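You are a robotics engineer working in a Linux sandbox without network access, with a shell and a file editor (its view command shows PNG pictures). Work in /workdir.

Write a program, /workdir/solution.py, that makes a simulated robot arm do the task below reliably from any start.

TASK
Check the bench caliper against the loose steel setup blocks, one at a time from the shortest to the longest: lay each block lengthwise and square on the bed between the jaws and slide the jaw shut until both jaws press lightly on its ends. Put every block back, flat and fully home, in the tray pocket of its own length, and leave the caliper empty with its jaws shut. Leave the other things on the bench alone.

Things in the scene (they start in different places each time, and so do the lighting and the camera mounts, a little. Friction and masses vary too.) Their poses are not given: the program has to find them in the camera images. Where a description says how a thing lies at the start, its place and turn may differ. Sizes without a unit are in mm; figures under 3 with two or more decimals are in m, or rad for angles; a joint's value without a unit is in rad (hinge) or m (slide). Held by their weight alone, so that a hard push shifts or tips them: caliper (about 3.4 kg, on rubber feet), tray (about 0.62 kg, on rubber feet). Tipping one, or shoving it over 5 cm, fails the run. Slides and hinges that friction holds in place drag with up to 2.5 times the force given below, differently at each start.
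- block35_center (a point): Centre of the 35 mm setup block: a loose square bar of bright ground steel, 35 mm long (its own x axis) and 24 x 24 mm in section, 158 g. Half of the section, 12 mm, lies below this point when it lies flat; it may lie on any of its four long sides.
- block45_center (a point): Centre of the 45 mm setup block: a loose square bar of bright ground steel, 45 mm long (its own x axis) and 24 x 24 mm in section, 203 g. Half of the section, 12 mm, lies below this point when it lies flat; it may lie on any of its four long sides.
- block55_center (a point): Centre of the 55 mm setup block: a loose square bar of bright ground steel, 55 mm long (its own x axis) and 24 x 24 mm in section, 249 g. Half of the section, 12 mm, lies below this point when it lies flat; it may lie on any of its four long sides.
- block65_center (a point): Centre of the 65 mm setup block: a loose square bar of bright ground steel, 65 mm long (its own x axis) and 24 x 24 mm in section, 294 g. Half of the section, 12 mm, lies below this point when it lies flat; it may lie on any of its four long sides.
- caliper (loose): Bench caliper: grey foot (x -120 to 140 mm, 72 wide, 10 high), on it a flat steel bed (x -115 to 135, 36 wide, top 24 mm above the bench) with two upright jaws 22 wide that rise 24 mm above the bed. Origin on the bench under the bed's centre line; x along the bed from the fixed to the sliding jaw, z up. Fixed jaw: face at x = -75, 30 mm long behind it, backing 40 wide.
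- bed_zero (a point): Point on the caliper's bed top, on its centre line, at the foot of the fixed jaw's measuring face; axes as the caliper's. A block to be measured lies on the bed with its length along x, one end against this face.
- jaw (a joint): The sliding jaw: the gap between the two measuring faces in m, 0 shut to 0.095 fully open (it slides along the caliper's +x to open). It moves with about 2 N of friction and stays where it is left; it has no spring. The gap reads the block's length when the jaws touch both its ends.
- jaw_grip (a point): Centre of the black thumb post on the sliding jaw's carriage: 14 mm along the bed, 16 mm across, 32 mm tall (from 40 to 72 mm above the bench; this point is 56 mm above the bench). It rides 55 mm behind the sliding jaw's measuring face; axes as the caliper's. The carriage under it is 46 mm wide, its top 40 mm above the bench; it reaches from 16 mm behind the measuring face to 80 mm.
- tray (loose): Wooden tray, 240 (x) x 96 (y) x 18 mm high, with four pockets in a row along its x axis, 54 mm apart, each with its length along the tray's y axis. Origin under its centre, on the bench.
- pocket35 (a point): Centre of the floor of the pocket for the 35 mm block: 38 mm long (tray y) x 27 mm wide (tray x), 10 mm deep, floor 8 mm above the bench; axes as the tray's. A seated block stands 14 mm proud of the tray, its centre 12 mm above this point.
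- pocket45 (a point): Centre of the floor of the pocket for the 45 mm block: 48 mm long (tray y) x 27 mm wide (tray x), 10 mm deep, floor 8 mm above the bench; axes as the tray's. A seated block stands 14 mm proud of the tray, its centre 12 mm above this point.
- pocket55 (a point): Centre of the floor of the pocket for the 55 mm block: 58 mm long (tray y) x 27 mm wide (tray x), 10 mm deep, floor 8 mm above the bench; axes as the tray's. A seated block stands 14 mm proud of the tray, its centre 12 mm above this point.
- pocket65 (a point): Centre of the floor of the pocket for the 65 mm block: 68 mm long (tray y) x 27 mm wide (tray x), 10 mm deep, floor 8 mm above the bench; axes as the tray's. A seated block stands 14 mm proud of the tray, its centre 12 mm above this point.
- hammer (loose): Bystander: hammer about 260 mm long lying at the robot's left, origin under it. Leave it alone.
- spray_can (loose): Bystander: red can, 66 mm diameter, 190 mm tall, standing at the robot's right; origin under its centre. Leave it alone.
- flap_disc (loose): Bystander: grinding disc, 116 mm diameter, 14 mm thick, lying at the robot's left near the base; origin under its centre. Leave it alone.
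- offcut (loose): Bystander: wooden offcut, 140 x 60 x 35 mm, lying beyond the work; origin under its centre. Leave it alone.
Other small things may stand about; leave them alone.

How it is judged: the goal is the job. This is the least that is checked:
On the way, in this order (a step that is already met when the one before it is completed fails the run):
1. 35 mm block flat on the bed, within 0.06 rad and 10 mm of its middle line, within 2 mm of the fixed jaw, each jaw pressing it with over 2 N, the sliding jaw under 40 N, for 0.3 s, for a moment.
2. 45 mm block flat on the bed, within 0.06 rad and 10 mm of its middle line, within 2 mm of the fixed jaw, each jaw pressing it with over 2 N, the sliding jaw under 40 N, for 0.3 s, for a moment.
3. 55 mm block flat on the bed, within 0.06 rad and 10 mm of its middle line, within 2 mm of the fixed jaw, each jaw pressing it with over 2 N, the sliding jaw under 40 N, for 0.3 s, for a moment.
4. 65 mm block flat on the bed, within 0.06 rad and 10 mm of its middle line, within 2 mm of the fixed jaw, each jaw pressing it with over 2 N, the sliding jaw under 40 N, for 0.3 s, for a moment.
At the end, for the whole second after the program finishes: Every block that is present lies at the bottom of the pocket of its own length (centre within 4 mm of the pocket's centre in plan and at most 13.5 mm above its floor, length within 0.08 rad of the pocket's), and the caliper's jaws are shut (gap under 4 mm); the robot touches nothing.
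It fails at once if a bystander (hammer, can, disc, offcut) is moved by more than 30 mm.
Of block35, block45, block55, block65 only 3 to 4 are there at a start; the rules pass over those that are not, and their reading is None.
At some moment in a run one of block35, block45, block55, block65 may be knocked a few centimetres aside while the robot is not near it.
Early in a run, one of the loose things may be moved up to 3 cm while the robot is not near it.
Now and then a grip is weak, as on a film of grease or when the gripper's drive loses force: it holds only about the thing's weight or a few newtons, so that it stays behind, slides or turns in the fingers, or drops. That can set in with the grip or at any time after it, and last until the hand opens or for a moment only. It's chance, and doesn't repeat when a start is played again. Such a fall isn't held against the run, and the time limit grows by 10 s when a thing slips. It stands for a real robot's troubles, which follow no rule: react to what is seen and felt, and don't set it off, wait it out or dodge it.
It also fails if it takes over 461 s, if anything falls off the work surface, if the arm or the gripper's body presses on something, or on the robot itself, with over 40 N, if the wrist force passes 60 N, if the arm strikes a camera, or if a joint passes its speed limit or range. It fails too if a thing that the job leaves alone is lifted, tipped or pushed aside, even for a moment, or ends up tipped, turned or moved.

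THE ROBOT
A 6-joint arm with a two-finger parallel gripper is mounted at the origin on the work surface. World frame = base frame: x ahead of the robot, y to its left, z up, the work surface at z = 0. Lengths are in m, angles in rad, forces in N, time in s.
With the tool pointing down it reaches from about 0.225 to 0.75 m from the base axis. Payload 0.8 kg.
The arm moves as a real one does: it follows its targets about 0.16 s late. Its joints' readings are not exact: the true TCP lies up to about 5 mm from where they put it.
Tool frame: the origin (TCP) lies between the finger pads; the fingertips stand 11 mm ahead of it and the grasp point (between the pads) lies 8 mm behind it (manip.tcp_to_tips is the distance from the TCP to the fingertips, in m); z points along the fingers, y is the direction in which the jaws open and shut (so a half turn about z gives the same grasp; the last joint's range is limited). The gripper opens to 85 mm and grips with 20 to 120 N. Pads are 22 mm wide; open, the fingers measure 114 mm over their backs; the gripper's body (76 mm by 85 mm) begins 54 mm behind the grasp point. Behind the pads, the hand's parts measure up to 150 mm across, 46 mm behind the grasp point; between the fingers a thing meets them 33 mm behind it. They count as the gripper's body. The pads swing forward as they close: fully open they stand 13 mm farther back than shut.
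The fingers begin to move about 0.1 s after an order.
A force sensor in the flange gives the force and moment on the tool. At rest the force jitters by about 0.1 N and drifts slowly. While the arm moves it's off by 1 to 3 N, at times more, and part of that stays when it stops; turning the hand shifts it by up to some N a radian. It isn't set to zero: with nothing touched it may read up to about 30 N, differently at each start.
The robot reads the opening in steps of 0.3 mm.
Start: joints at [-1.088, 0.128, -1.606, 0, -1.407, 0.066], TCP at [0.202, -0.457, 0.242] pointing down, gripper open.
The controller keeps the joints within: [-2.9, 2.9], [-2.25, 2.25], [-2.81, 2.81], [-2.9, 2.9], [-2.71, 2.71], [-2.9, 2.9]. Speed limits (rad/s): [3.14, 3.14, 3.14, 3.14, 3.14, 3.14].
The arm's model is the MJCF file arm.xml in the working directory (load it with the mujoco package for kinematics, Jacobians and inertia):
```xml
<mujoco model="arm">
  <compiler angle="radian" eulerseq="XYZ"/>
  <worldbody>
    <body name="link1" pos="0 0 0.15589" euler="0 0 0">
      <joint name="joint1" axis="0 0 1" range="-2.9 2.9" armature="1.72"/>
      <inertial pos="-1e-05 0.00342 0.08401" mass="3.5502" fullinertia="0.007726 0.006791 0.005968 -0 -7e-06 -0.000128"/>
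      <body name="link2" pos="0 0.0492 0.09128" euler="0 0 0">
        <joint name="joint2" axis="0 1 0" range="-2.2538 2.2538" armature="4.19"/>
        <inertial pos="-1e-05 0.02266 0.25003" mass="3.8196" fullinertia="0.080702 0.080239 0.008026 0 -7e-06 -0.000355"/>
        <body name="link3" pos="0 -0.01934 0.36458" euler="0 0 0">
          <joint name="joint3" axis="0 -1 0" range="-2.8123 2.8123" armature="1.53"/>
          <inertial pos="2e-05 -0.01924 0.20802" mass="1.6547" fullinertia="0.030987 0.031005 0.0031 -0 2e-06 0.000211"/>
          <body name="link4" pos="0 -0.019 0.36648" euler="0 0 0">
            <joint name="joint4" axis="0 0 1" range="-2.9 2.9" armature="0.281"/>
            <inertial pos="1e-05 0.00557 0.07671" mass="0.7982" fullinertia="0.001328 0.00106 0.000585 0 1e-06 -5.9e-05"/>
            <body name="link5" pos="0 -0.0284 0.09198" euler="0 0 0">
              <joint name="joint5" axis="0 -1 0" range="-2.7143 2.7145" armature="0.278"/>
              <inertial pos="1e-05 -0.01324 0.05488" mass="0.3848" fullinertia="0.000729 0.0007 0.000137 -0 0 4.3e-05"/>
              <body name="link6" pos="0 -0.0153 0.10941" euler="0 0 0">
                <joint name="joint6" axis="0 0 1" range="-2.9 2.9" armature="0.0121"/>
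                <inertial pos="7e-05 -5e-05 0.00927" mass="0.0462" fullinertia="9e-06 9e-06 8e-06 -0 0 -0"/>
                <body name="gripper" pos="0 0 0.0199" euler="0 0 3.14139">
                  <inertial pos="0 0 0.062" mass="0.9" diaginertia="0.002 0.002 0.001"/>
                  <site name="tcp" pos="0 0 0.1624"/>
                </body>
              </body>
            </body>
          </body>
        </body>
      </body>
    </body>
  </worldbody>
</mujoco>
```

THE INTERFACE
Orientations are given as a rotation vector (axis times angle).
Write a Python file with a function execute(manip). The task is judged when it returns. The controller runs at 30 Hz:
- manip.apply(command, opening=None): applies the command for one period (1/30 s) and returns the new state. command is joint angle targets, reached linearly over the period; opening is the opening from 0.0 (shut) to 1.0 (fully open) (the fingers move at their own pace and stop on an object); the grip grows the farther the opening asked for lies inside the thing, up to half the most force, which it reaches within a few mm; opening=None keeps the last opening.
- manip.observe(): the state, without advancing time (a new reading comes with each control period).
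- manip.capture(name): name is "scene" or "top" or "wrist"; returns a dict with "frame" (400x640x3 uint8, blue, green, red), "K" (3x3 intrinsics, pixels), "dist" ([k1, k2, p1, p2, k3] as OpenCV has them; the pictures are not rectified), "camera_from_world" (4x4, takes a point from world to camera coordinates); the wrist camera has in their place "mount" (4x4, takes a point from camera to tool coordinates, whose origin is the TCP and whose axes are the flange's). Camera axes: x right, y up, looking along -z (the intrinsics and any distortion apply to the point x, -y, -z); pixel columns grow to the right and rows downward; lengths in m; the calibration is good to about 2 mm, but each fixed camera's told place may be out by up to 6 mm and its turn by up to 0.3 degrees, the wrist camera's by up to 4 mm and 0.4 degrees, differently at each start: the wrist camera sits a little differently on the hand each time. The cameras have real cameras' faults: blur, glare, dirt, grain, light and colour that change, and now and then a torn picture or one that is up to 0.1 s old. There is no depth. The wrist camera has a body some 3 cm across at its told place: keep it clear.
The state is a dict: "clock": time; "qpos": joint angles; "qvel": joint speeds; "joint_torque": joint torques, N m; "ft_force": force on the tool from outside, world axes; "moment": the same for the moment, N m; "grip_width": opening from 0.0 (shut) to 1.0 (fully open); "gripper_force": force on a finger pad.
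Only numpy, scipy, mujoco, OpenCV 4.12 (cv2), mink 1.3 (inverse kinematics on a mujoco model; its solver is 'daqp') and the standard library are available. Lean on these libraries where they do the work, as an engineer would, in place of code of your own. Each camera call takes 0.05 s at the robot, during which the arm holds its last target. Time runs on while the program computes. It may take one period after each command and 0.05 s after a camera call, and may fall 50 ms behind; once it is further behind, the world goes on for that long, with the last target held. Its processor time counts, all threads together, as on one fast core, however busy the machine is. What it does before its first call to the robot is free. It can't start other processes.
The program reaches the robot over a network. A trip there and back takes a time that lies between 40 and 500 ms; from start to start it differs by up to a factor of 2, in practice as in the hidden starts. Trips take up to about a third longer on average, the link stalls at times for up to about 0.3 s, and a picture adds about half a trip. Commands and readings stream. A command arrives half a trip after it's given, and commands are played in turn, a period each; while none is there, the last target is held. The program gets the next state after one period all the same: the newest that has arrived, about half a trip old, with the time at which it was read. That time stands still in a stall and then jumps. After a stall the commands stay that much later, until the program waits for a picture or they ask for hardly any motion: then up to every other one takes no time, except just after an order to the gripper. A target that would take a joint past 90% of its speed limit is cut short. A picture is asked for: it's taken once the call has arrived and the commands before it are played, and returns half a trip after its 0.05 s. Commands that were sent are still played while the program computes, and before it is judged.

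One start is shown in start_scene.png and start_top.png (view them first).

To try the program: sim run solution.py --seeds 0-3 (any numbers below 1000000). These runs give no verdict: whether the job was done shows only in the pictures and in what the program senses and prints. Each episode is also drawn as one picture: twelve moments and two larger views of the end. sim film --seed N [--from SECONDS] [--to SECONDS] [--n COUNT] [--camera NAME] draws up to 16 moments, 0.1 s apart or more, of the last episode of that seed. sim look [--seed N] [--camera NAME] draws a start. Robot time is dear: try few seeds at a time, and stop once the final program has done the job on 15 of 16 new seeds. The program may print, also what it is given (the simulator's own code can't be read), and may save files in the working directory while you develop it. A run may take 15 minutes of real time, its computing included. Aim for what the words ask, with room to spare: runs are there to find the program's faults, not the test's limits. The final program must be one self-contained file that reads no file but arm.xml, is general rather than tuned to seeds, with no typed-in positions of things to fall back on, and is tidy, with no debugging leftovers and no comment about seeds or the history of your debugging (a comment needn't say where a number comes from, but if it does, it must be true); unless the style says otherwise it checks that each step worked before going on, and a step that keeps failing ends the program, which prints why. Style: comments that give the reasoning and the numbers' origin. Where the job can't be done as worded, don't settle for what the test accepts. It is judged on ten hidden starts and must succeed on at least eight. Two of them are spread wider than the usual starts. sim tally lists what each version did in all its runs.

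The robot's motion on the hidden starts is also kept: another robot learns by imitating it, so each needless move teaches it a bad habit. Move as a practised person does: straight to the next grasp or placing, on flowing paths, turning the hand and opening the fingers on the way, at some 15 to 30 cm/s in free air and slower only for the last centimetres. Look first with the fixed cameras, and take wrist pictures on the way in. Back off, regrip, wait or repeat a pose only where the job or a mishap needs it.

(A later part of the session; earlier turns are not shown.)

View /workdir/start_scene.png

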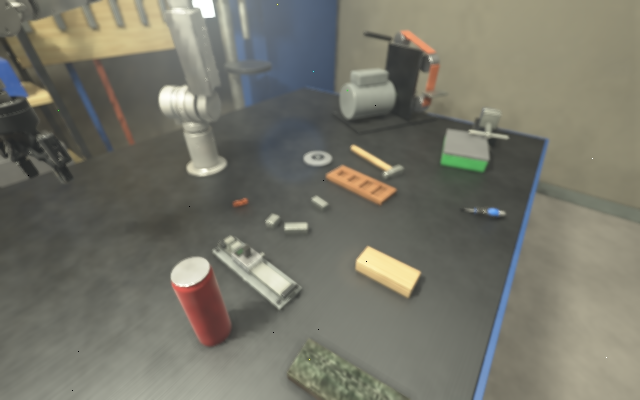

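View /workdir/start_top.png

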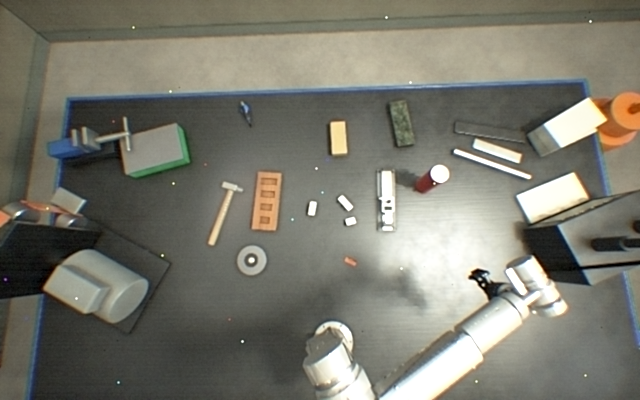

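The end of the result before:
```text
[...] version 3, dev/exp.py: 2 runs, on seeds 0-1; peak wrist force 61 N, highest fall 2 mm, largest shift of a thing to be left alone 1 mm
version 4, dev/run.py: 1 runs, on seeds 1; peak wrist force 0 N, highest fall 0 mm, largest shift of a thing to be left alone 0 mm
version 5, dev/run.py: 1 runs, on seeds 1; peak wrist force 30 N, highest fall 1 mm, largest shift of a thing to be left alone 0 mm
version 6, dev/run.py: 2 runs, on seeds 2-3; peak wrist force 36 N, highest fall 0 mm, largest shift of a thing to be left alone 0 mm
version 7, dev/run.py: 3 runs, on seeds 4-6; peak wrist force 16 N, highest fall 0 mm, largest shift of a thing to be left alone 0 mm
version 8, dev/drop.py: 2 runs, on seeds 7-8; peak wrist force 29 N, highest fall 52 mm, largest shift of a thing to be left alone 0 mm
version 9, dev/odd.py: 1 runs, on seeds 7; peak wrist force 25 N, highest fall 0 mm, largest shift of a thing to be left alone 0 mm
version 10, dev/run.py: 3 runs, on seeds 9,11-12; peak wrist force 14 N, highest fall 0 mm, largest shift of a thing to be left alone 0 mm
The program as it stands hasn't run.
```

```bash
cd /workdir && sed -n 608,1030p solution.py
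```

```bash
cd /workdir && sed -n 1030,1310p solution.py
```

```bash
cd /workdir && sed -n 1310,1580p solution.py
```

```text
        self.pause(0.2)

    def land(self, goal, speed, slow):
        """Go over and down to a landing expected at `goal`.

        The arm gives way by only 1 mm per 8 N, and news of a contact comes late.
        So the last `slow` metres are covered at 3.5 mm per delay, and past the
        goal the hand goes on in steps of 1.5 mm. Returns a Landing, or None if
        nothing is met in 7 mm or a firm grip gives way, so that the load may hang lower.
        """
        free, zero, was_firm = self.state, self.force[2], self.firm

        def landed():  # the sensor's own error stays below 3 N
            return self.force[2] - zero > 3.5

        up = np.array([0, 0, 1.0, 0, 0])
        height = self.target[2] - goal[2]
        if not self.move((goal + height * up, FREE_SPEED), (goal + min(slow, height) * up, speed),
                         (goal - 1.5 * MM * up, min(0.010, 0.0035 / self.delay)),
                         stop=lambda: self.force[2] - zero > 7 or (was_firm and not self.firm)):
            if not landed():
                self.move((raised(self.target, max(self.target[2], goal[2] + 0.025)), FREE_SPEED))
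                return None
        while not self.wait(self.delay + 0.1, landed):
            if self.target[2] < goal[2] - 0.007 or self.empty:
                return None
            self.move((self.target - 1.5 * MM * up, speed))
        contact = self.tool[2, 3]
        if contact - self.target[2] > 2.5 * MM:  # met early: take back what was ordered too far
            self.move((raised(self.target, contact - MM), speed))
        # Moment = lever x force, with the lever's height known, gives the point of contact.
        f, m = (np.subtract(self.state[key], free[key]) for key in ("ft_force", "moment"))
        where = np.array([-m[1] - LEVER * f[0], m[0] - LEVER * f[1]]) / max(f[2], 1.0)
        return Landing(contact - goal[2], where)

    def push(self, goal, direction, speed, zero, force):
        """Slide a thing up to a stop expected at `goal`, and press with `force` beyond its drag.

        Taking the drag from the slide itself cancels both the unknown friction
        and the sensor's offset. `zero` is the reading in free air. Returns a
        function that gives the present pressure, or None if no stop is met
        within 5 mm of the goal.
        """
        def past():
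            return (self.tool[:3, 3] - goal[:3]) @ direction

        def pressure():
            felt = (zero - self.force) @ direction
            if start + MM < past() < -MM and np.abs(self.state["qvel"]).max() > 0.01:
                drags.append(felt)
            return felt - (min(np.median(drags), 8.0) if len(drags) > 2 else MOST_DRAG)

        ahead, drags = np.r_[direction, 0, 0], []
        start = (self.target - goal) @ ahead
        self.move((goal + max(start, -MM) * ahead, speed),
                  (goal + (MOST_DRAG + force + 1) / STIFFNESS * ahead, 0.008),
                  stop=lambda: pressure() > force + 2)
        # Aim 1 N higher than needed, and top up by what the missing force calls for.
        # If the stop itself gives way, 70 % has to do.
        while not self.wait(self.delay + 0.15,
                            lambda: pressure() > force * (0.7 if past() > 0.0025 else 1)):
            if past() > 0.005 or not self.firm:
                return None
            more = min((force + 1 - pressure()) / STIFFNESS, 0.002)
            self.move((self.target + (more + MM * (pressure() < 1)) * ahead, speed))
        return pressure if abs(past()) < 0.005 else None


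# ---------------------------------------------------------------------------
# What is known about the things on the bench
# ---------------------------------------------------------------------------
class Mishap(Exception):
    """A step did not work, but may if it is tried again."""


class Phantom(Exception):
    """What the first pictures took for a block is not there."""


FRONT = np.array([0.49, 0.0])    # middle of the arm's reach (0.225 to 0.75 m), straight ahead
GAPS = np.arange(0, MAX_GAP + 0.002, 0.004)
HALF_TURN = np.arange(-np.pi / 2, np.pi / 2, np.pi / 24)
TILT = 0.007                     # rad by which joint and mount errors tilt the seen bench
FIXED = 1e-5                     # prior of a parameter that a fit must not change


def height_prior(view):
    """Only a close picture gives a thing's height better than the joints' 5 mm do."""
    return 0.003 if view.eye[2] < 0.3 else FIXED


def merit(fit):
    """Ranks fits: an outline of which little is visible proves less."""
    return fit.support * min(1.0, 0.6 + 0.5 * fit.seen)


def stay_or_move(fits):
    """The first fit, which starts from the known pose, unless another is clearly better."""
    best = max(fits, key=merit)
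    return best if merit(best) > merit(fits[0]) + 0.04 else fits[0]


class Bench:
    """Poses of caliper, tray, blocks and offcut, in the frame the joint readings give.

    That frame is up to 5 mm off, but by nearly the same amount over a short
    move, so a thing seen by the wrist camera just before is met accurately.
    """

    def __init__(self, top, scene):
        fixed = [top, scene]
        self.blocks = {}       # size -> block_model parameters
        self.upright = set()   # blocks that came to stand on end
        self.doubtful = set()  # blocks that the first pictures did not prove
        self.refuted = []      # places where the fingers found no block
        self.level = 0.0       # the bench's height, which is the same all over within 1 mm
        self.levels_seen = []
        yaws = np.arange(-np.pi / 2, np.pi / 2, 0.07)
        _, x, y, yaw, _ = search(fixed, [tray_shape()[:1]], FRONT, 0.42, yaws, 0.006,
                                 plane="wood")[0]
        self.tray = np.array([x, y, 0, yaw, 0, 0])
        taken = [footprint(*tray_model(self.tray), 0.012)]
        _, x, y, yaw, _ = search(fixed, [offcut_model([])[0]], FRONT + [0.2, 0], 0.3,
                                 HALF_TURN, 0.005, plane="red", avoid=taken)[0]
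        self.offcut = np.array([x, y, 0, yaw])
        taken.append(footprint(*offcut_model(self.offcut)))
        # The hammer's handle is a long bright bar too: the wrist camera will decide.
        self.caliper_guesses = [np.array([x, y, 0, yaw, 0, 0, MAX_GAP / 2]) for _, x, y, yaw, _ in
                                search(fixed, [caliper_shape(0)[:2]], FRONT, 0.4, yaws, 0.005,
                                       plane="blue", count=8, avoid=taken)]
        self.caliper = self.caliper_guesses[0]
        self.proposals = [self.propose_blocks(view, taken) for view in fixed]

    @property
    def gap(self):
        return self.caliper[6]

    def block(self, size):
        return (upright_model if size in self.upright else block_model)(self.blocks[size])

    def furniture(self):
        return [caliper_model(self.caliper), tray_model(self.tray), offcut_model(self.offcut)]

    def obstacles(self, size):
        return self.furniture() + [self.block(s) for s in self.blocks if s != size]

    def update_level(self):
        """Adopt the level seen from close up. Only with an empty hand: as long as
        picking and placing assume the same level, its error cancels."""
        if self.levels_seen:
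            change = np.mean(self.levels_seen) - self.level
            self.level += change
            for p in self.blocks.values():
                p[2] += change

    def on_caliper(self, x, z):
        """World point above the bed's centre line, x from the fixed measuring face."""
        return raised(transform(pose(*self.caliper[:6]), [FIXED_FACE + x, 0, z]), self.level + z)

    def seat(self, size):
        """Block parameters of a block that is fully home."""
        x, y, _ = transform(pose(*self.tray), [POCKET_X[size], 0, TRAY_TOP])
        return level_block(x, y, self.level + POCKET_FLOOR + SIDE / 2, self.tray[3] + np.pi / 2, size)

    def on_bed(self, size):
        """Whether a block lies between the jaws well enough for them to square it up."""
        p = self.blocks[size]
        x, y, z = transform(np.linalg.inv(pose(*self.caliper[:6])), p[:3])
        return (size not in self.upright and 0 < x - FIXED_FACE < self.gap and abs(y) < 0.004
                and abs(z - BED_TOP - SIDE / 2) < 0.005 and np.abs(p[4:6]).max() < 0.12
                and abs(wrap(p[3] - self.caliper[3], np.pi)) < 0.045)

    def in_pocket(self, size):
        error = self.blocks[size] - self.seat(size)
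        # A block caught on the rim lies 5 mm too high at its centre, or more.
        return (size not in self.upright and np.hypot(*error[:2]) < 0.004 and error[2] < 0.0035
                and abs(wrap(error[3], np.pi)) < 0.1 and np.abs(error[4:6]).max() < 0.12)

    def empty_pockets(self, top):
        """Pockets in which the top camera sees the tray's own wood in place of steel."""
        _, x, y, yaw, _ = search([top], [tray_shape()[:1]], self.tray[:2], 0.02,
                                 [self.tray[3]], 0.002, -TRAY_TOP / 4, "wood")[0]

        def redness(points):
            return np.median(top.redness(transform(pose(x, y, 0, yaw), points)))
        wood = redness([(px, side * 0.036, TRAY_TOP) for px in (-0.1, -0.054, 0) for side in (-1, 1)])
        grey = redness([(px, side * 0.07, 0) for px in (-0.1, 0, 0.1) for side in (-1, 1)])
        # The tray's place in this picture is good to a pixel or so: take the greyest of three.
        shares = {size: (min(redness([(px + dx, py, POCKET_FLOOR + SIDE) for py in (-0.006, 0, 0.006)])
                             for dx in (-0.005, 0, 0.005)) - grey) / max(wood - grey, 0.2)
                  for size, px in POCKET_X.items()}
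        return {size for size, share in shares.items() if share > 0.7}

    def see_tray(self, view, seated=()):
        """Update the tray from a wrist picture; it may have been moved by 3 cm."""
        _, x, y, yaw, _ = search([view], [tray_shape()], self.tray[:2], 0.045,
                                 self.tray[3] + np.linspace(-0.2, 0.2, 11), 0.0025,
                                 self.tray[2], "red")[0]
        # Seated blocks are drawn oversize, to cover the rims of their pockets too.
        full = [([(-s / 2 - 4, s / 2 + 4, -16, 16, -12, 13, 0)], pose(*self.seat(s)[:6]))
                for s in seated]
        # A tray can be mistaken end for end, but not once it holds a block.
        starts = [self.tray[:4]] + [[x, y, self.tray[2], wrap(yaw + flip)]
                                    for flip in ([0] if seated else [0, np.pi])]
        sigma = [0.005, 0.005, height_prior(view), 0.03, TILT, TILT]
        fit = stay_or_move([fit_model(view, tray_model, [*start, 0, 0], sigma, wood=True,
                                      blockers=full) for start in starts])
        good = self.accept(view, fit)
        if good:
            self.tray = fit.p
        return good

    def accept(self, view, fit):
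        """Judge a fit of tray or caliper, and learn the bench's level from a good one."""
        good = fit.support > 0.55 and fit.seen > 0.15  # on the wrong thing it stays under 0.4
        if good and height_prior(view) > FIXED and fit.sigma[2] < 0.7 * MM:
            self.levels_seen.append(fit.p[2])
        return good

    def fit_caliper(self, view, start, gap_known, blockers=()):
        gaps = [start[6]]
        if not gap_known:
            gaps.append(GAPS[search([view], [caliper_shape(g)[5:] for g in GAPS], start[:2], 0.002,
                                    [start[3]], 0.002, start[2])[0][4]])
        sigma = [0.003, 0.003, height_prior(view), 0.02, TILT, TILT, FIXED if gap_known else 0.006]
        return max((fit_model(view, caliper_model, [*start[:4], 0, 0, gap], sigma,
                              blockers=blockers) for gap in gaps), key=merit)

    def search_caliper(self, view, near, gap_known):
        """Where the caliper stands within 4.5 cm and 0.15 rad of `near`."""
        shape = caliper_shape(near[6])[:None if gap_known else 5]
        _, x, y, yaw, _ = search([view], [shape], near[:2], 0.045,
                                 near[3] + np.linspace(-0.15, 0.15, 11), 0.0025, near[2])[0]
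        return np.array([x, y, near[2], yaw, 0, 0, near[6]])

    def see_caliper(self, view, gap_known, blockers=(), guesses=None):
        """Update the caliper from a wrist picture; it may have been moved by 3 cm.

        From above the bed a carried block hides the fixed jaw. The carriage then
        places the caliper lengthwise, which takes a gap known from before.
        """
        fits = [self.fit_caliper(view, self.caliper, gap_known, blockers)]
        for guess in [self.caliper] if guesses is None else guesses:
            start = self.search_caliper(view, guess, gap_known)
            fits.append(self.fit_caliper(view, start, gap_known, blockers))
            if merit(fits[-1]) > 0.7:
                break
        fit = stay_or_move(fits)
        good = self.accept(view, fit)
        if good:
            self.caliper = fit.p
        return good

    def is_steel(self, view, p, height=SIDE):
        """Steel is as grey as the bench, which fills the less red part of any picture."""
        points = transform(pose(*p[:6]), [[x, 0, height / 2] for x in (-0.007, 0, 0.007)])
        grey = np.percentile(view.planes["wood"][:240:8, ::8], 35)
        return abs(np.median(view.redness(points)) - grey) < 0.3

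    def propose_blocks(self, view, taken):
        """Fits of whatever looks like a block on the bench, within the arm's reach."""
        z = self.level + SIDE / 2
        fits = [fit_model(view, block_model, level_block(x, y, z, yaw, SIZES[i]),
                          [0.004, 0.004, FIXED, 0.1, FIXED, FIXED, 0.012, 0.002 * view.eye[2]],
                          (3, 2, 2))
                for _, x, y, yaw, i in search([view], [block_shape(s) for s in SIZES], FRONT, 0.34,
                                              HALF_TURN, 0.003, z, count=20, avoid=taken)
                if 0.225 < np.hypot(x, y) < 0.8]
        return [fit for fit in fits if merit(fit) > 0.5 and self.is_steel(view, fit.p)]

    def between(self, point):
        return (point[1] - self.caliper[1]) * (point[1] - self.tray[1]) < 0

    def farthest(self):
        """x of the farthest thing that the overview has to show."""
        return max([self.caliper[0] + 0.07] + [fit.p[0] + 0.04 for fit in self.proposals[0]
                                               if fit.support > 0.65 and self.between(fit.p)])

    def survey(self, wrist):
        """Settle the caliper and name the blocks, given a wrist picture from high up."""
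        guesses = [guess + [0, 0, 0, flip, 0, 0, 0] for flip in (0, np.pi)
                   for guess in self.caliper_guesses]
        if not self.see_caliper(wrist, False, guesses=guesses):
            return False
        self.see_tray(wrist)

        # Glare blinds each camera in another place, so all three get a say.
        furniture = self.furniture()
        close = self.propose_blocks(wrist, [footprint(*thing, 0.005) for thing in furniture])
        places = []  # per place on the bench: {camera: fit}, the best camera first
        for camera, fits in enumerate([close, *self.proposals]):
            for fit in fits:
                # The fixed cameras' errors add up to some 15 mm on the bench.
                same = [place for place in places if camera not in place and
                        np.hypot(*(place[min(place)].p - fit.p)[:2]) < 0.022]
                if same:
                    same[0][camera] = fit
                elif (clearance([[*fit.p[:2], self.level + 0.005]], furniture) > 0.005
                      and (not wrist.sees(fit.p[None, :3]) or self.is_steel(wrist, fit.p))):
                    places.append({camera: fit})
        self.name_blocks(places)
        return len(self.blocks) >= 3

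    def name_blocks(self, places):
        """Give each length to the place that the cameras' evidence suits best."""
        evidence = np.zeros((len(places), len(SIZES)))
        trust = ((1.0, 0.002), (0.7, 0.004), (0.4, 0.008))  # per camera: weight, error of a length
        for row, place in zip(evidence, places):
            for camera, fit in place.items():
                weight, error = trust[camera]
                spread = np.hypot(error, fit.sigma[6])  # large if an end is out of sight
                miss = (np.array(SIZES) * MM - fit.p[6]) / spread
                row += weight * (2 * merit(fit) - 1) * np.exp(-0.5 * miss**2) * (error / spread)**0.5
            # The blocks belong between caliper and tray; the hammer's steel head lies
            # outside and got up to 0.8 in trials, where true blocks got 1.2 or more.
            if not self.between(place[min(place)].p):
                row *= 0.5
        self.blocks, self.doubtful = {}, set()
        for row, column in zip(*linear_sum_assignment(evidence, maximize=True)):
            if evidence[row, column] > 0.55:
                size, place = SIZES[column], places[row]
                x, y, _, yaw = place[min(place)].p[:4]
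                self.blocks[size] = level_block(x, y, self.level + SIDE / 2, yaw, size)
                if evidence[row, column] < 1.0:
                    self.doubtful.add(size)

    def fit_block(self, view, start, model=block_model, tilt=FIXED, rise=0.001):
        """Fit a block; a wrong length or colour, or a place left open, voids the fit."""
        sigma = [0.003, 0.003, rise, 0.1, tilt, tilt, 0.003, 0.0007]
        if model is upright_model or tilt > FIXED:
            sigma[6] = FIXED
        fit = fit_model(view, model, start, sigma)
        right = (abs(fit.p[6] - start[6]) < 0.003 and fit.sigma[:2].max() < 0.0025
                 and self.is_steel(view, fit.p, SIDE if model is block_model else start[6]))
        return fit._replace(p=np.r_[fit.p[:6], start[6], 0], support=fit.support * right)

    def see_block(self, view, size, radius, near=None, least=0.55):
        """Update a block that lies flat, at its place or within `radius` of it (or of `near`)."""
        p = self.blocks[size]
        places = search([view], [block_shape(size)], p[:2] if near is None else near, radius,
                        HALF_TURN, 0.0015, p[2], count=3 if radius > 0.06 else 1)
        starts = [p[:4]] + [(x, y, p[2], yaw) for _, x, y, yaw, _ in places]
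        fits = [self.fit_block(view, level_block(*start, size)) for start in starts]
        fits = [f for f in fits if merit(f) > least and abs(self.afloat(f.p, size)) < 0.005]
        if fits:
            self.blocks[size] = max(fits, key=merit).p
            self.doubtful.discard(size)
        return bool(fits)

    def see_neighbours(self, view, size):
        """Another block may have been knocked to where the fingers want to go."""
        here = self.blocks[size][:2]
        for other, p in self.blocks.items():
            if other > size and np.hypot(*(p[:2] - here)) < 0.14:
                self.see_block(view, other, 0.055, here, least=0.7)

    def afloat(self, p, size, model=block_model):
        """How far a block would hang above whatever is under it; a real one doesn't."""
        ((_, x1, _, y1, z0, _, _),), T = model(p)
        underside = transform(T, MM * np.array([(x, y, z0) for x in np.linspace(3 - x1, x1 - 3, 7)
                                                for y in (3 - y1, 0, y1 - 3)]))
        return np.min(underside[:, 2] - surface_height(underside, self.obstacles(size), self.level))

    def see_surroundings(self, view, place, seated):
        """Update whatever stands close enough to `place` to be in the fingers' way."""
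        caliper, tray, offcut = (clearance([[*place[:2], self.level]], [thing])
                                 for thing in self.furniture())
        if caliper < 0.07:
            self.see_caliper(view, gap_known=caliper > 0)
        if tray < 0.07:
            self.see_tray(view, seated)
        if offcut < 0.12:
            self.see_offcut(view)

    def see_offcut(self, view):
        _, x, y, yaw, _ = search([view], [offcut_model([])[0]], self.offcut[:2], 0.05,
                                 self.offcut[3] + np.linspace(-0.15, 0.15, 7), 0.002,
                                 self.level, "red")[0]
        fit = fit_model(view, offcut_model, [x, y, self.level, yaw], [0.004, 0.004, 0.001, 0.04])
        if fit.support > 0.6 and fit.seen > 0.15:
            self.offcut = fit.p

    def find_fallen(self, view, size, near, radius):
        """Look for a block that may lie on anything, lean on it or stand on end."""
        others = [footprint(*self.block(s)) for s in self.blocks if s != size]
        found = []
        for model, half, rests in ((block_model, SIDE / 2, (0, 8, 18, 24, 35, 41, 48)),
                                   (upright_model, size * MM / 2, (0, 8, 18, 24))):
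            for rest in rests:  # mm: bench, pocket, tray, bed, offcut, carriage, jaws
                z = self.level + rest * MM + half
                shape = model(level_block(0, 0, 0, 0, size))[0]
                for _, x, y, yaw, _ in search([view], [shape], near, radius, HALF_TURN,
                                              max(0.002, radius / 70), z, count=3, avoid=others):
                    start = level_block(x, y, z, yaw, size)
                    # A small square, or a model free to tilt, matches by chance more easily.
                    fits = [(self.fit_block(view, start, model), 0.1 * (model is upright_model))]
                    if model is block_model:
                        rough = self.fit_block(view, start, tilt=0.3, rise=0.005)
                        if rough.support > 0.6:
                            start = self.resting(view, rough.p, size, model)
                            fits.append((self.fit_block(view, start, tilt=0.1), 0.15))
                    found += [(merit(fit) - handicap, fit.p, model) for fit, handicap in fits
                              if merit(fit) > 0.68 and abs(self.afloat(fit.p, size, model)) < 0.004
                              and all(np.linalg.norm(fit.p[:3] - r) > 0.005 for r in self.refuted)]
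        if found:
            _, p, model = max(found, key=lambda f: f[0])
            if np.abs(p[4:6]).max() < 0.1:  # within the error of a tilt from one picture
                p[4:6] = 0
            self.blocks[size] = self.resting(view, p, size, model)
            self.upright -= {size}
            if model is upright_model:
                self.upright.add(size)
        return bool(found)

    def resting(self, view, p, size, model):
        """One picture gives a block's distance poorly: slide it along the ray until it rests."""
        ray = np.r_[view.eye - p[:3], np.zeros(5)] / (view.eye[2] - p[2])
        for _ in range(3):
            p = p - ray * np.clip(self.afloat(p, size, model), -0.004, 0.004)
        return p


# ---------------------------------------------------------------------------
```

```text
# ---------------------------------------------------------------------------
# The job
# ---------------------------------------------------------------------------
OPEN = 0.040         # finger opening around block and post: 8 mm to spare on each side
CARRY = 0.108        # TCP height at which a carried block clears the 72 mm post by over 10 mm
HOVER = 0.080        # TCP height for the last look at a block on the bench
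TRAY_HOVER = 0.096   # and at the tray, whose near edge then shows above the fingers' links
SURVEY = 0.32        # TCP height from which the wrist camera takes in the whole work area
POST_TIPS = 0.054    # fingertip height on the post: 6 mm above the jaws, 18 mm of pad on it
LAY_CLEAR = 0.005    # a block is laid down this far from the fixed jaw
ROOM = 0.013         # the gap is opened this much wider than the next block
NEAR_SPEED = 0.15    # m/s for the last centimetres
SLIDE_SPEED = 0.08   # m/s with the post in hand
PRESS = 4.5          # N beyond the drag: twice what is asked; the caliper slides at about 14 in all
ATTEMPTS = 8         # mishaps allowed per block

# target: the hand's; width: of the block between the pads; opening: for the way in;
# square: whether the block is held as bed and pocket need it; room: around the fingers.
Grasp = namedtuple("Grasp", "target width opening square room")


def finger_points(opening):
    """Points on the open fingers, from the middle between the tips, z up (from the pictures)."""
    sections = ((0, 0.011, 0.0075), (0.014, 0.011, 0.0145), (0.028, 0.011, 0.0145),
                (0.042, 0.02, 0.03))  # height, half width, thickness
    return np.array([(x * half, s * (opening / 2 + y * thick), z) for z, half, thick in sections
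                     for x in (-1, 0, 1) for y in (0, 1) for s in (-1, 1)])


class Job:
    def __init__(self, manip):
        self.camera = WristCamera()
        self.manip, self.arm = manip, Arm(manip)
        self.bench = Bench(self.look_from("top"), self.look_from("scene"))
        self.measured, self.seated, self.recounted = set(), set(), set()
        self.lost = set()      # blocks whose pose is unknown after a mishap
        self.clear_spots = []  # where the blocks lay at first, and between: free of bystanders
        self.held = None       # pose of the carried block in the hand: x, y, z, yaw, pitch, roll
        self.astride = False   # the open fingers straddle the bed, and the gap is known

    # ---- looking and moving ----

    def look_from(self, name):
        shot = self.manip.capture(name)
        return View(shot, np.linalg.inv(shot["camera_from_world"]))

    def look(self):
        """Wrist picture with the hand at rest."""
        arm, empty = self.arm, self.held is None
        arm.pause(0.3)  # the arm follows 0.16 s late, and a picture may be 0.1 s old
        shot = self.manip.capture("wrist")
        arm.state = self.manip.observe()
        # If the link has stalled, the report that goes with the picture is still to come.
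        arm.wait(0.5, lambda: arm.lag() < 0.002 and not (empty and arm.width < arm.opening - MM))
        # Close to a thing, its edges would be taken for the pads'.
        calibrate = empty and arm.target[2] > self.bench.level + HOVER - 0.01
        return self.camera.view(shot, arm.tool, arm.width if empty else SIDE, calibrate)

    def look_until(self, check, complaint):
        """Return a picture that passes the check; one can be torn, so a second gets its chance."""
        for _ in range(2):
            view = self.look()
            if check(view):
                return view
        raise Mishap(complaint)

    def travel(self, goal, stop=None):
        """Rise clear and swing over to `goal` in one curve."""
        arm, bench = self.arm, self.bench
        path = np.linspace(arm.target[:3], goal[:3], 20)
        path[:, 2] = bench.level
        past_post = clearance(path, bench.furniture()[:1]) < 0.04
        safe = bench.level + (CARRY if past_post else HOVER)
        legs = [(goal, FREE_SPEED)]
        if arm.target[2] < safe - 0.01 and np.abs(goal - arm.target)[[0, 1, 3]].max() > 0.005:
            lift = raised(arm.target, safe)
            if self.astride and self.held is not None:  # don't scrape along the fixed jaw
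                lift[:3] += 0.008 * pose(yaw=bench.caliper[3])[:3, 0]
            legs.insert(0, (lift, FREE_SPEED))
        self.astride = False
        return arm.move(*legs, stop=stop)

    def carry(self, size, goal):
        """Travel with a block, and stop as soon as the grip is felt to fail."""
        arm = self.arm
        while not self.travel(goal, stop=lambda: not self.still_holding(size) or not arm.firm):
            arm.wait(arm.delay, lambda: not self.still_holding(size))  # reports catch up
            if not arm.firm:
                self.set_aside(size)
                raise Mishap("the grip went weak, so the block was put down")

    def still_holding(self, size):
        """Also keeps track of the carried block, to know where to look should it fall."""
        if not self.arm.empty:
            self.bench.blocks[size][:2] = self.arm.tool[:2, 3]
        return not self.arm.empty

    def hand_yaw(self, point, yaw):
        """Of the two equal grasps, the one with less turning from here and on to the caliper."""
        bearing = np.arctan2(point[1], point[0])
        right_edge = min(self.bench.tray[1], self.bench.caliper[1]) - 0.04

        def cost(option):
            # The last joint's angle is about bearing - yaw, and ends at 2.9. The camera,
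            # 72 mm out, must not swing past the work toward the tall can on the right.
            return (abs(option - self.arm.target[3]) + abs(option - self.caliper_yaw)
                    + 100 * (abs(bearing - option) > 2.8)
                    + 10 * (point[1] + 0.072 * np.sin(option) < right_edge))
        return min(wrap(yaw, np.pi) + np.pi * np.arange(-1, 2), key=cost)

    @property
    def caliper_yaw(self):
        return wrap(self.bench.caliper[3], np.pi)

    def at_post(self, gap):
        point = self.bench.on_caliper(gap + POST_BEHIND, POST_TIPS + tip_reach(POST_WIDTH))
        return np.r_[point, self.caliper_yaw, 0]

    def carrying_to(self, centre, yaw):
        """Hand target that brings the carried block's centre to `centre`."""
        return np.r_[centre - transform(pose(yaw=yaw), self.held[:3]), yaw, 0]

    def survey(self):
        """Take in the whole work area with the wrist camera on the way to it."""
        bench = self.bench
        self.arm.opening = OPEN
        # From this height the picture ends 0.23 m ahead of the hand.
        middle = np.array([bench.farthest() - 0.22, 0.6 * bench.caliper[1] + 0.4 * bench.tray[1]])
        for shift in ([0, 0], [0.05, 0.08], [-0.04, -0.08]):  # another place, another glare
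            self.travel(np.r_[middle + shift, SURVEY, 0, 0])
            if bench.survey(self.look()):
                self.clear_spots = [(a[:3] + b[:3]) / 2 for a in bench.blocks.values()
                                    for b in bench.blocks.values()]
                return
        raise Mishap("the caliper and at least three blocks were not found")

    # ---- picking up ----

    def plan_grasp(self, size):
        """The most natural grasp that leaves the fingers 2.5 mm from everything else."""
        bench = self.bench
        p, obstacles = bench.blocks[size], bench.obstacles(size)
        if size in bench.upright:
            # Taken leaning 55 degrees back and put down leaning 35 forward, it ends up
            # lying; the uneven split keeps the camera 7 cm above the bench. Leaning
            # sideways is preferred: toward the base lies the wrist's singularity.
            options = [(4 * abs(np.cos(p[3] + turn - np.arctan2(p[1], p[0]))), turn, 0,
                        size * MM / 2 - 0.0175, OPEN, np.radians(-55)) for turn in (0, np.pi / 2)]
        else:
            # A pocket swallows 10 mm, so for the tray the tips stay at the block's middle.
            deep = size not in self.measured and p[2] < bench.level + 0.015
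            rises = (-0.005, 0, 0.004) if deep else (0.0005, 0.004)
            slack = size * MM / 2 - 0.012
            options = [(100 * abs(shift) + i + 2 * (opening < OPEN), 0, shift, rise, opening, 0)
                       for shift in np.linspace(-slack, slack, 5) for i, rise in enumerate(rises)
                       for opening in (OPEN, 0.031)]
            # Hemmed in at its sides, it is taken by its ends and moved into the open first.
            options += [(8 + i, np.pi / 2, 0, rise, size * MM + 0.012, 0)
                        for i, rise in enumerate(rises)]
        plans = []
        for cost, turn, shift, rise, opening, pitch in options:
            tips = transform(pose(*p[:6]), [shift, 0, 0]) + [0, 0, rise]
            yaw = self.hand_yaw(tips, p[3] + turn)
            hand = pose(*tips, yaw, pitch)
            room = clearance(transform(hand, finger_points(opening)), obstacles)
            width = size * MM if opening > OPEN else SIDE
            target = np.r_[transform(hand, [0, 0, tip_reach(width)]), yaw, pitch]
            square = turn == 0 and pitch == 0 and np.abs(p[4:6]).max() < 0.1
            plans.append((cost + 3 * max(0, 0.0025 - room) / MM,
                          Grasp(target, width, opening, square, room)))
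        return min(plans, key=lambda plan: plan[0])[1]

    def hover_over(self, size):
        target = self.plan_grasp(size).target
        near_post = clearance([target[:3]], self.bench.furniture()[:1]) < 0.03
        height = max(self.bench.level + (CARRY if near_post else HOVER), target[2] + 0.05)
        self.travel(np.r_[target[:2], height, target[3], 0])

    def find_again(self, size, wide=False):
        """Find a block after a mishap: from right above its last known place, then wider."""
        bench = self.bench
        near, yaw = bench.blocks[size][:2].copy(), self.hand_yaw(bench.blocks[size], bench.blocks[size][3])

        def spot_it(place, radius):
            view = self.look()
            bench.see_surroundings(view, place, self.seated)
            return bench.find_fallen(view, size, place, radius)

        # The fingers hide what is behind them, so the wider looks are taken from farther back.
        looks = ((0, 0, CARRY, 0.08), (0.055, 0.02, 0.17, 0.15), (0.08, -0.03, SURVEY, 0.28))
        for back, aside, height, radius in looks[wide:]:
            above = near - pose(yaw=yaw)[:2, :2] @ [back, aside]
            above *= np.clip(np.hypot(*above), 0.27, 0.78 - 0.3 * height) / np.hypot(*above)  # in reach
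            self.travel(np.r_[above, bench.level + height, yaw, 0])
            if spot_it(near, radius):
                if height == CARRY and np.hypot(*(bench.blocks[size][:2] - above)) < 0.03:
                    return
                self.hover_over(size)
                if spot_it(bench.blocks[size][:2], 0.04):
                    return
            bench.blocks[size][:2] = near
            if size in bench.doubtful and len(bench.blocks) > 3 and height > CARRY:
                raise Phantom
        raise Mishap("the block is nowhere to be seen")

    def approach(self, size):
        """Come in above a block and see exactly where it lies; it may have been knocked aside."""
        bench = self.bench
        for _ in range(2):  # far from the middle of the picture, an end may have been hidden
            expected = bench.blocks[size][:2].copy()
            self.hover_over(size)
            view = self.look()
            bench.see_surroundings(view, expected, self.seated)
            if not bench.see_block(view, size, 0.08):
                break
            if np.hypot(*(bench.blocks[size][:2] - expected)) < 0.025:
                bench.see_neighbours(view, size)
                return
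            print(f"{size} mm block: it has been moved.")
        print(f"{size} mm block: not where it was.")
        self.find_again(size, wide=True)

    def pick(self, size):
        """Go down on a block that has just been seen, and grip it."""
        arm, bench = self.arm, self.bench
        grasp, zero = self.plan_grasp(size), arm.force

        def bumped():
            return arm.force[2] - zero[2] > 10
        arm.opening = grasp.opening
        above = raised(grasp.target, arm.target[2])
        self.lost.add(size)
        legs = [(above, FREE_SPEED), (grasp.target, NEAR_SPEED)]
        if grasp.room < 0.003 or not grasp.square:
            # In a tight spot the last 20 mm are slow enough to stop on a bump.
            legs[1:] = [(raised(above, grasp.target[2] + 0.02), NEAR_SPEED),
                        (grasp.target, min(0.012, 0.004 / arm.delay))]
        if not arm.move(*legs, stop=bumped):
            arm.move((above, FREE_SPEED))
            raise Mishap("the fingers came down on something")
        if self.astride:
            bench.see_block(self.check_opened(), size, 0.004)
        if not arm.grip(grasp.width):
            if arm.empty:
                bench.refuted.append(bench.blocks[size][:3].copy())
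            raise Mishap("the grip on the block did not take")
        in_hand = np.linalg.inv(arm.tool @ POINT_DOWN) @ pose(*bench.blocks[size][:6])
        self.held = np.r_[in_hand[:3, 3] * [1, 0, 1], 0, 0, 0]  # the pads centre and square it
        if not grasp.square:
            self.set_aside(size)
            raise Mishap("the block lay awkwardly and was moved into the open")

    def see_held(self, view, size):
        """Measure the block's pose in the fingers; tells whether it has slid or turned."""
        if not self.still_holding(size):
            raise Mishap("the block slipped out of the fingers")
        hand, start = self.arm.tool @ POINT_DOWN, np.r_[self.held, 0]

        def held_model(p):
            return block_shape(size, swell=p[6] / MM), hand @ pose(*p[:6])
        fit = fit_model(view, held_model, start, [0.001, 0.0004, FIXED, 0.005, 0.01, FIXED, 0.0007])
        # To this camera a block that has sunk 4 mm looks as if it were 2 mm farther forward.
        suspect = self.arm.faltered or fit.support < 0.6 or abs(fit.p[0] - start[0]) > 0.0018
        if suspect:
            fits = [fit_model(view, held_model, start + [0, 0, -sag, 0, pitch, 0, 0],
                              [0.0005 + 0.004 * abs(pitch), 0.0004, 0.003, 0.005, 0.1, FIXED, 0.0007],
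                              (8, 4, 2))
                    for sag in (0, 0.005, 0.01) for pitch in (0, -0.3, 0.3, -0.7, 0.7)]
            fit = max(fits, key=lambda fit: merit(fit) - 0.2 * abs(fit.p[4]))
        if fit.support > 0.45:
            self.held = fit.p[:6]
        view.blockers.append((block_shape(size, 26, swell=2), hand @ pose(*self.held)))
        return suspect

    # ---- putting down ----

    def lower(self, size, goal, slow):
        """Set the carried block down at `goal`; returns the Landing, or None."""
        landing = self.arm.land(goal, NEAR_SPEED, slow)
        if not self.still_holding(size):
            raise Mishap("the block slipped out of the fingers")
```

```text
            raise Mishap("the block slipped out of the fingers")
        return landing

    def insert(self, size, goal, slow):
        """Lower the block into its place; if it meets an edge, step away from that edge."""
        arm = self.arm
        for _ in range(3):
            landing = self.lower(size, goal, slow)
            if landing is None:
                return False
            if landing.high < 0.006:  # a pocket's rim is at 10 mm, a jaw's top at 24
                return True
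            print(f"{size} mm block: met an edge {landing.high / MM:.0f} mm above its place.")
            arm.move((raised(arm.target, goal[2] + landing.high + 0.003), NEAR_SPEED))
            arm.wait(arm.delay + 0.1)
            # Less than the 1.5 mm of play, so that the opposite rim is not met in turn.
            goal = goal - np.r_[1.3 * MM * landing.where / np.linalg.norm(landing.where), 0, 0, 0]
            slow = max(slow, landing.high + 0.003)
        return False

    def let_go(self, size):
        """Open the fingers; a block still in them is now where the hand has it."""
        arm = self.arm
        if self.held is not None and not arm.empty:
            centre = transform(arm.tool @ POINT_DOWN, self.held[:3])
            self.bench.blocks[size] = level_block(*centre, arm.target[3], size)
            self.bench.upright.discard(size)
        self.held = None
        self.bench.update_level()
        arm.opening = max(arm.opening, arm.entry)  # no wider than there was room for

    def set_aside(self, size):
        """Put a badly held block down on the nearest free spot, to take it afresh from there."""
        arm, bench = self.arm, self.bench

        def appeal(spot):  # the open fingers reach at most 55 mm from the block's centre
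            room = clearance([spot[:3]], bench.obstacles(size))
            return min(room, 0.058) - 0.02 * np.hypot(*(spot[:2] - arm.target[:2]))
        spot = max(self.clear_spots, key=appeal)
        yaw, pitch = arm.target[3], arm.target[4] + np.pi / 2 * (size in bench.upright)
        centre = [*spot[:2], bench.level + SIDE / 2]
        goal = np.r_[centre - transform(pose(yaw=yaw, pitch=pitch), self.held[:3]), yaw, pitch]
        if arm.empty or not self.travel(raised(goal, bench.level + CARRY),
                                        stop=lambda: not self.still_holding(size)):
            raise Mishap("the block slipped out of the fingers")
        arm.wait(arm.delay)  # for a force reading at rest
        slow = 0.008 + size * MM / 2 * max(abs(np.sin(self.held[4])), 0.3)  # an end may hang low
        if self.lower(size, goal, slow) is None:
            self.lower(size, goal, slow)
        self.let_go(size)

    def deliver(self, size, goal, hover, see_target, slow):
        """Carry the block to goal() and set it down there, slowly for the last `slow` metres.

        Block and target are seen in one picture, so that the camera's errors cancel.
        """
        arm = self.arm
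        self.carry(size, raised(goal(), self.bench.level + hover))
        for _ in range(2):
            view = self.look()
            slipped = self.see_held(view, size)
            if not arm.firm or abs(self.held[4]) > 0.1 or self.held[2] < -0.018:
                trouble = "the block turned or slid in the fingers"
                break
            if not see_target(view):
                trouble = "the place for the block was not recognised"
                continue
            if self.insert(size, goal(), slow + 0.008 * slipped):
                self.let_go(size)
                arm.opening = OPEN
                return
            trouble = "the block did not get down into its place"
            arm.move((raised(arm.target, self.bench.level + hover), NEAR_SPEED))
        self.set_aside(size)
        raise Mishap(trouble)

    def lay_on_bed(self, size):
        bench = self.bench

        def goal():
            centre = bench.on_caliper(LAY_CLEAR + size * MM / 2, BED_TOP + SIDE / 2)
            return self.carrying_to(centre, self.caliper_yaw)

        # The jaws' tops are passed at speed: they are 5 mm or more to the side.
        self.deliver(size, goal, CARRY, lambda view: bench.see_caliper(view, True), 0.003)
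        bench.blocks[size][2] = bench.level + BED_TOP + SIDE / 2
        self.look_until(lambda view: bench.see_block(view, size, 0.006) and bench.on_bed(size),
                        "the block does not lie square on the bed")
        self.lost.discard(size)
        self.astride = True

    def put_in_pocket(self, size):
        bench = self.bench

        def goal():
            seat = bench.seat(size)
            return self.carrying_to(seat[:3], self.hand_yaw(seat, seat[3]))

        # Slow from 2 mm above the rim, which is 10 mm above the floor.
        self.deliver(size, goal, TRAY_HOVER, lambda view: bench.see_tray(view, self.seated), 0.012)
        bench.blocks[size][2] = bench.seat(size)[2]
        self.look_until(lambda view: bench.see_block(view, size, 0.006) and bench.in_pocket(size),
                        "the block is not fully home")
        self.lost.discard(size)

    # ---- the caliper's jaw ----

    def take_post(self):
        """Grip the thumb post; returns the force sensor's reading from just before."""
        arm, bench = self.arm, self.bench
        if self.astride:  # the post passes between the open fingers, so there's no need to go over
            post = self.at_post(bench.gap)
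            legs = [(raised(arm.target, post[2] + 0.002), FREE_SPEED), (post, FREE_SPEED)]
        else:
            self.travel(raised(self.at_post(bench.gap), bench.level + CARRY))
            arm.opening = OPEN
            self.see_gap()
            post = self.at_post(bench.gap)
            legs = [(raised(post, arm.target[2]), NEAR_SPEED), (post, NEAR_SPEED)]
        zero = arm.force
        if not arm.move(*legs, stop=lambda: np.linalg.norm(arm.force - zero) > 15):
            raise Mishap("the fingers met something on the way to the thumb post")
        self.astride = True
        if not arm.grip(POST_WIDTH):
            raise Mishap("the grip on the thumb post did not take")
        return zero

    def see_gap(self):
        bench = self.bench
        lying = [bench.block(size) for size in bench.blocks if bench.on_bed(size)]
        guesses = [] if self.astride else None  # nothing gets moved while the hand is there
        return self.look_until(lambda view: bench.see_caliper(view, False, lying, guesses),
                               "the caliper was not recognised")

    def open_jaw(self, gap):
        """With the post in hand, slide the jaw to `gap` and let go."""
        arm = self.arm
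        # Against the drag the jaw stays about 1.5 mm short of the hand's order.
        arm.move((self.at_post(gap + 1.5 * MM), SLIDE_SPEED))
        arm.pause(0.15)  # the arm follows later than the fingers
        arm.release(OPEN)
        self.bench.caliper[6] = gap

    def check_opened(self):
        """See that the jaw went along with the hand, whose travel gives the gap best."""
        bench, travelled = self.bench, self.bench.gap
        view = self.see_gap()
        excess = bench.gap - travelled
        if abs(excess) > 0.004:
            raise Mishap("the thumb post slipped in the fingers")
        bench.caliper[:3] += excess * pose(yaw=bench.caliper[3])[:3, 0]
        bench.caliper[6] = travelled
        return view

    def close_jaw(self, gap):
        """Slide the jaw up against a stop expected at `gap`; returns a gauge of the pressure."""
        zero = self.take_post()
        inward = -pose(*self.bench.caliper[:6])[:3, 0]
        goal = self.at_post(gap)
        pressure = self.arm.push(goal, inward, SLIDE_SPEED, zero, PRESS)
        self.bench.caliper[6] = gap
        if pressure is None:
            raise Mishap("the jaw did not stop where it should")
        # Here the gap is known exactly, so the next one is counted from here.
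        self.bench.caliper[:3] += (self.arm.tool[:3, 3] - goal[:3]) @ inward * inward
        return pressure

    def measure(self, size):
        """Close the jaws on the block, then open them wide enough for the next one."""
        arm, bench = self.arm, self.bench
        try:
            pressure = self.close_jaw(size * MM)
        except Mishap:
            if not arm.faltered:  # the grip was sound, so the block may be to blame
                self.lost.add(size)
            raise
        # The 0.3 s asked for are seen through; the report's delay adds to them.
        if arm.wait(0.35, until=lambda: pressure() < 0.65 * PRESS):
            raise Mishap("the pressure on the block did not hold")
        print(f"{size} mm block: pressed between the jaws with {pressure():.1f} N.")
        self.measured.add(size)
        centre = bench.on_caliper(size * MM / 2, BED_TOP + SIDE / 2)
        bench.blocks[size] = level_block(*centre, bench.caliper[3], size)
        following = min((s for s in bench.blocks if s > size), default=size)
        self.open_jaw(following * MM + ROOM)

    def shut_caliper(self):
        arm, bench = self.arm, self.bench
        self.close_jaw(0.0)
        arm.release(OPEN)
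        self.travel(raised(arm.target, bench.level + CARRY + 0.02))
        self.see_gap()
        if bench.gap > 0.003:
            raise Mishap("the jaws are not shut")

    # ---- the whole ----

    def advance(self, size):
        """Take a block through its next stage, from whatever state it is in."""
        bench = self.bench
        just_seen = size in self.lost
        if just_seen:
            self.find_again(size)
            self.lost.discard(size)
        measured, on_bed = size in self.measured, bench.on_bed(size)
        # The gap it takes to lift the block out of the caliper, or to lay it in.
        needed = size * MM + (0.003 if on_bed else ROOM - 0.004)
        if measured and bench.in_pocket(size):
            self.seated.add(size)
        elif on_bed and not measured:
            self.measure(size)
        elif (on_bed or not measured) and bench.gap < needed:
            self.take_post()
            self.open_jaw(size * MM + ROOM)
            self.check_opened()
        else:
            if not just_seen and not (on_bed and self.astride):
                self.approach(size)
            self.pick(size)
            if measured:
                self.put_in_pocket(size)
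            else:
                self.lay_on_bed(size)

    def recount(self):
        """A block may have been knocked out of the tray since; any in doubt is looked at once."""
        gone = self.seated & self.bench.empty_pockets(self.look_from("top")) - self.recounted
        if gone:
            print(f"The top camera misses {sorted(gone)} mm in the tray.")
        self.recounted |= gone
        self.seated -= gone
        self.lost |= gone
        return not gone

    def run(self):
        self.survey()
        mishaps, shut = Counter(), False
        while True:
            size = min(set(self.bench.blocks) - self.seated, default=None)
            try:
                if size is not None:
                    self.advance(size)
                elif not shut:
                    self.shut_caliper()
                    shut = True
                elif self.recount():
                    return
            except Phantom:
                print(f"There is no {size} mm block after all.")
                del self.bench.blocks[size]
            except Mishap as mishap:
                print(f"{size} mm block: {mishap}." if size else f"Caliper: {mishap}.")
                self.let_go(size)
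                self.arm.pause(0.2)
                self.astride = False
                mishaps[size] += 1
                if mishaps[size] >= ATTEMPTS:
                    raise


def execute(manip):
    job = Job(manip)
    try:
        job.run()
        print(f"Checked and put away: {sorted(job.seated)} mm. The caliper is shut.")
    except Mishap as mishap:
        print(f"Giving up: {mishap}.")
        job.travel(raised(job.arm.target, max(job.arm.target[2], CARRY)))
```

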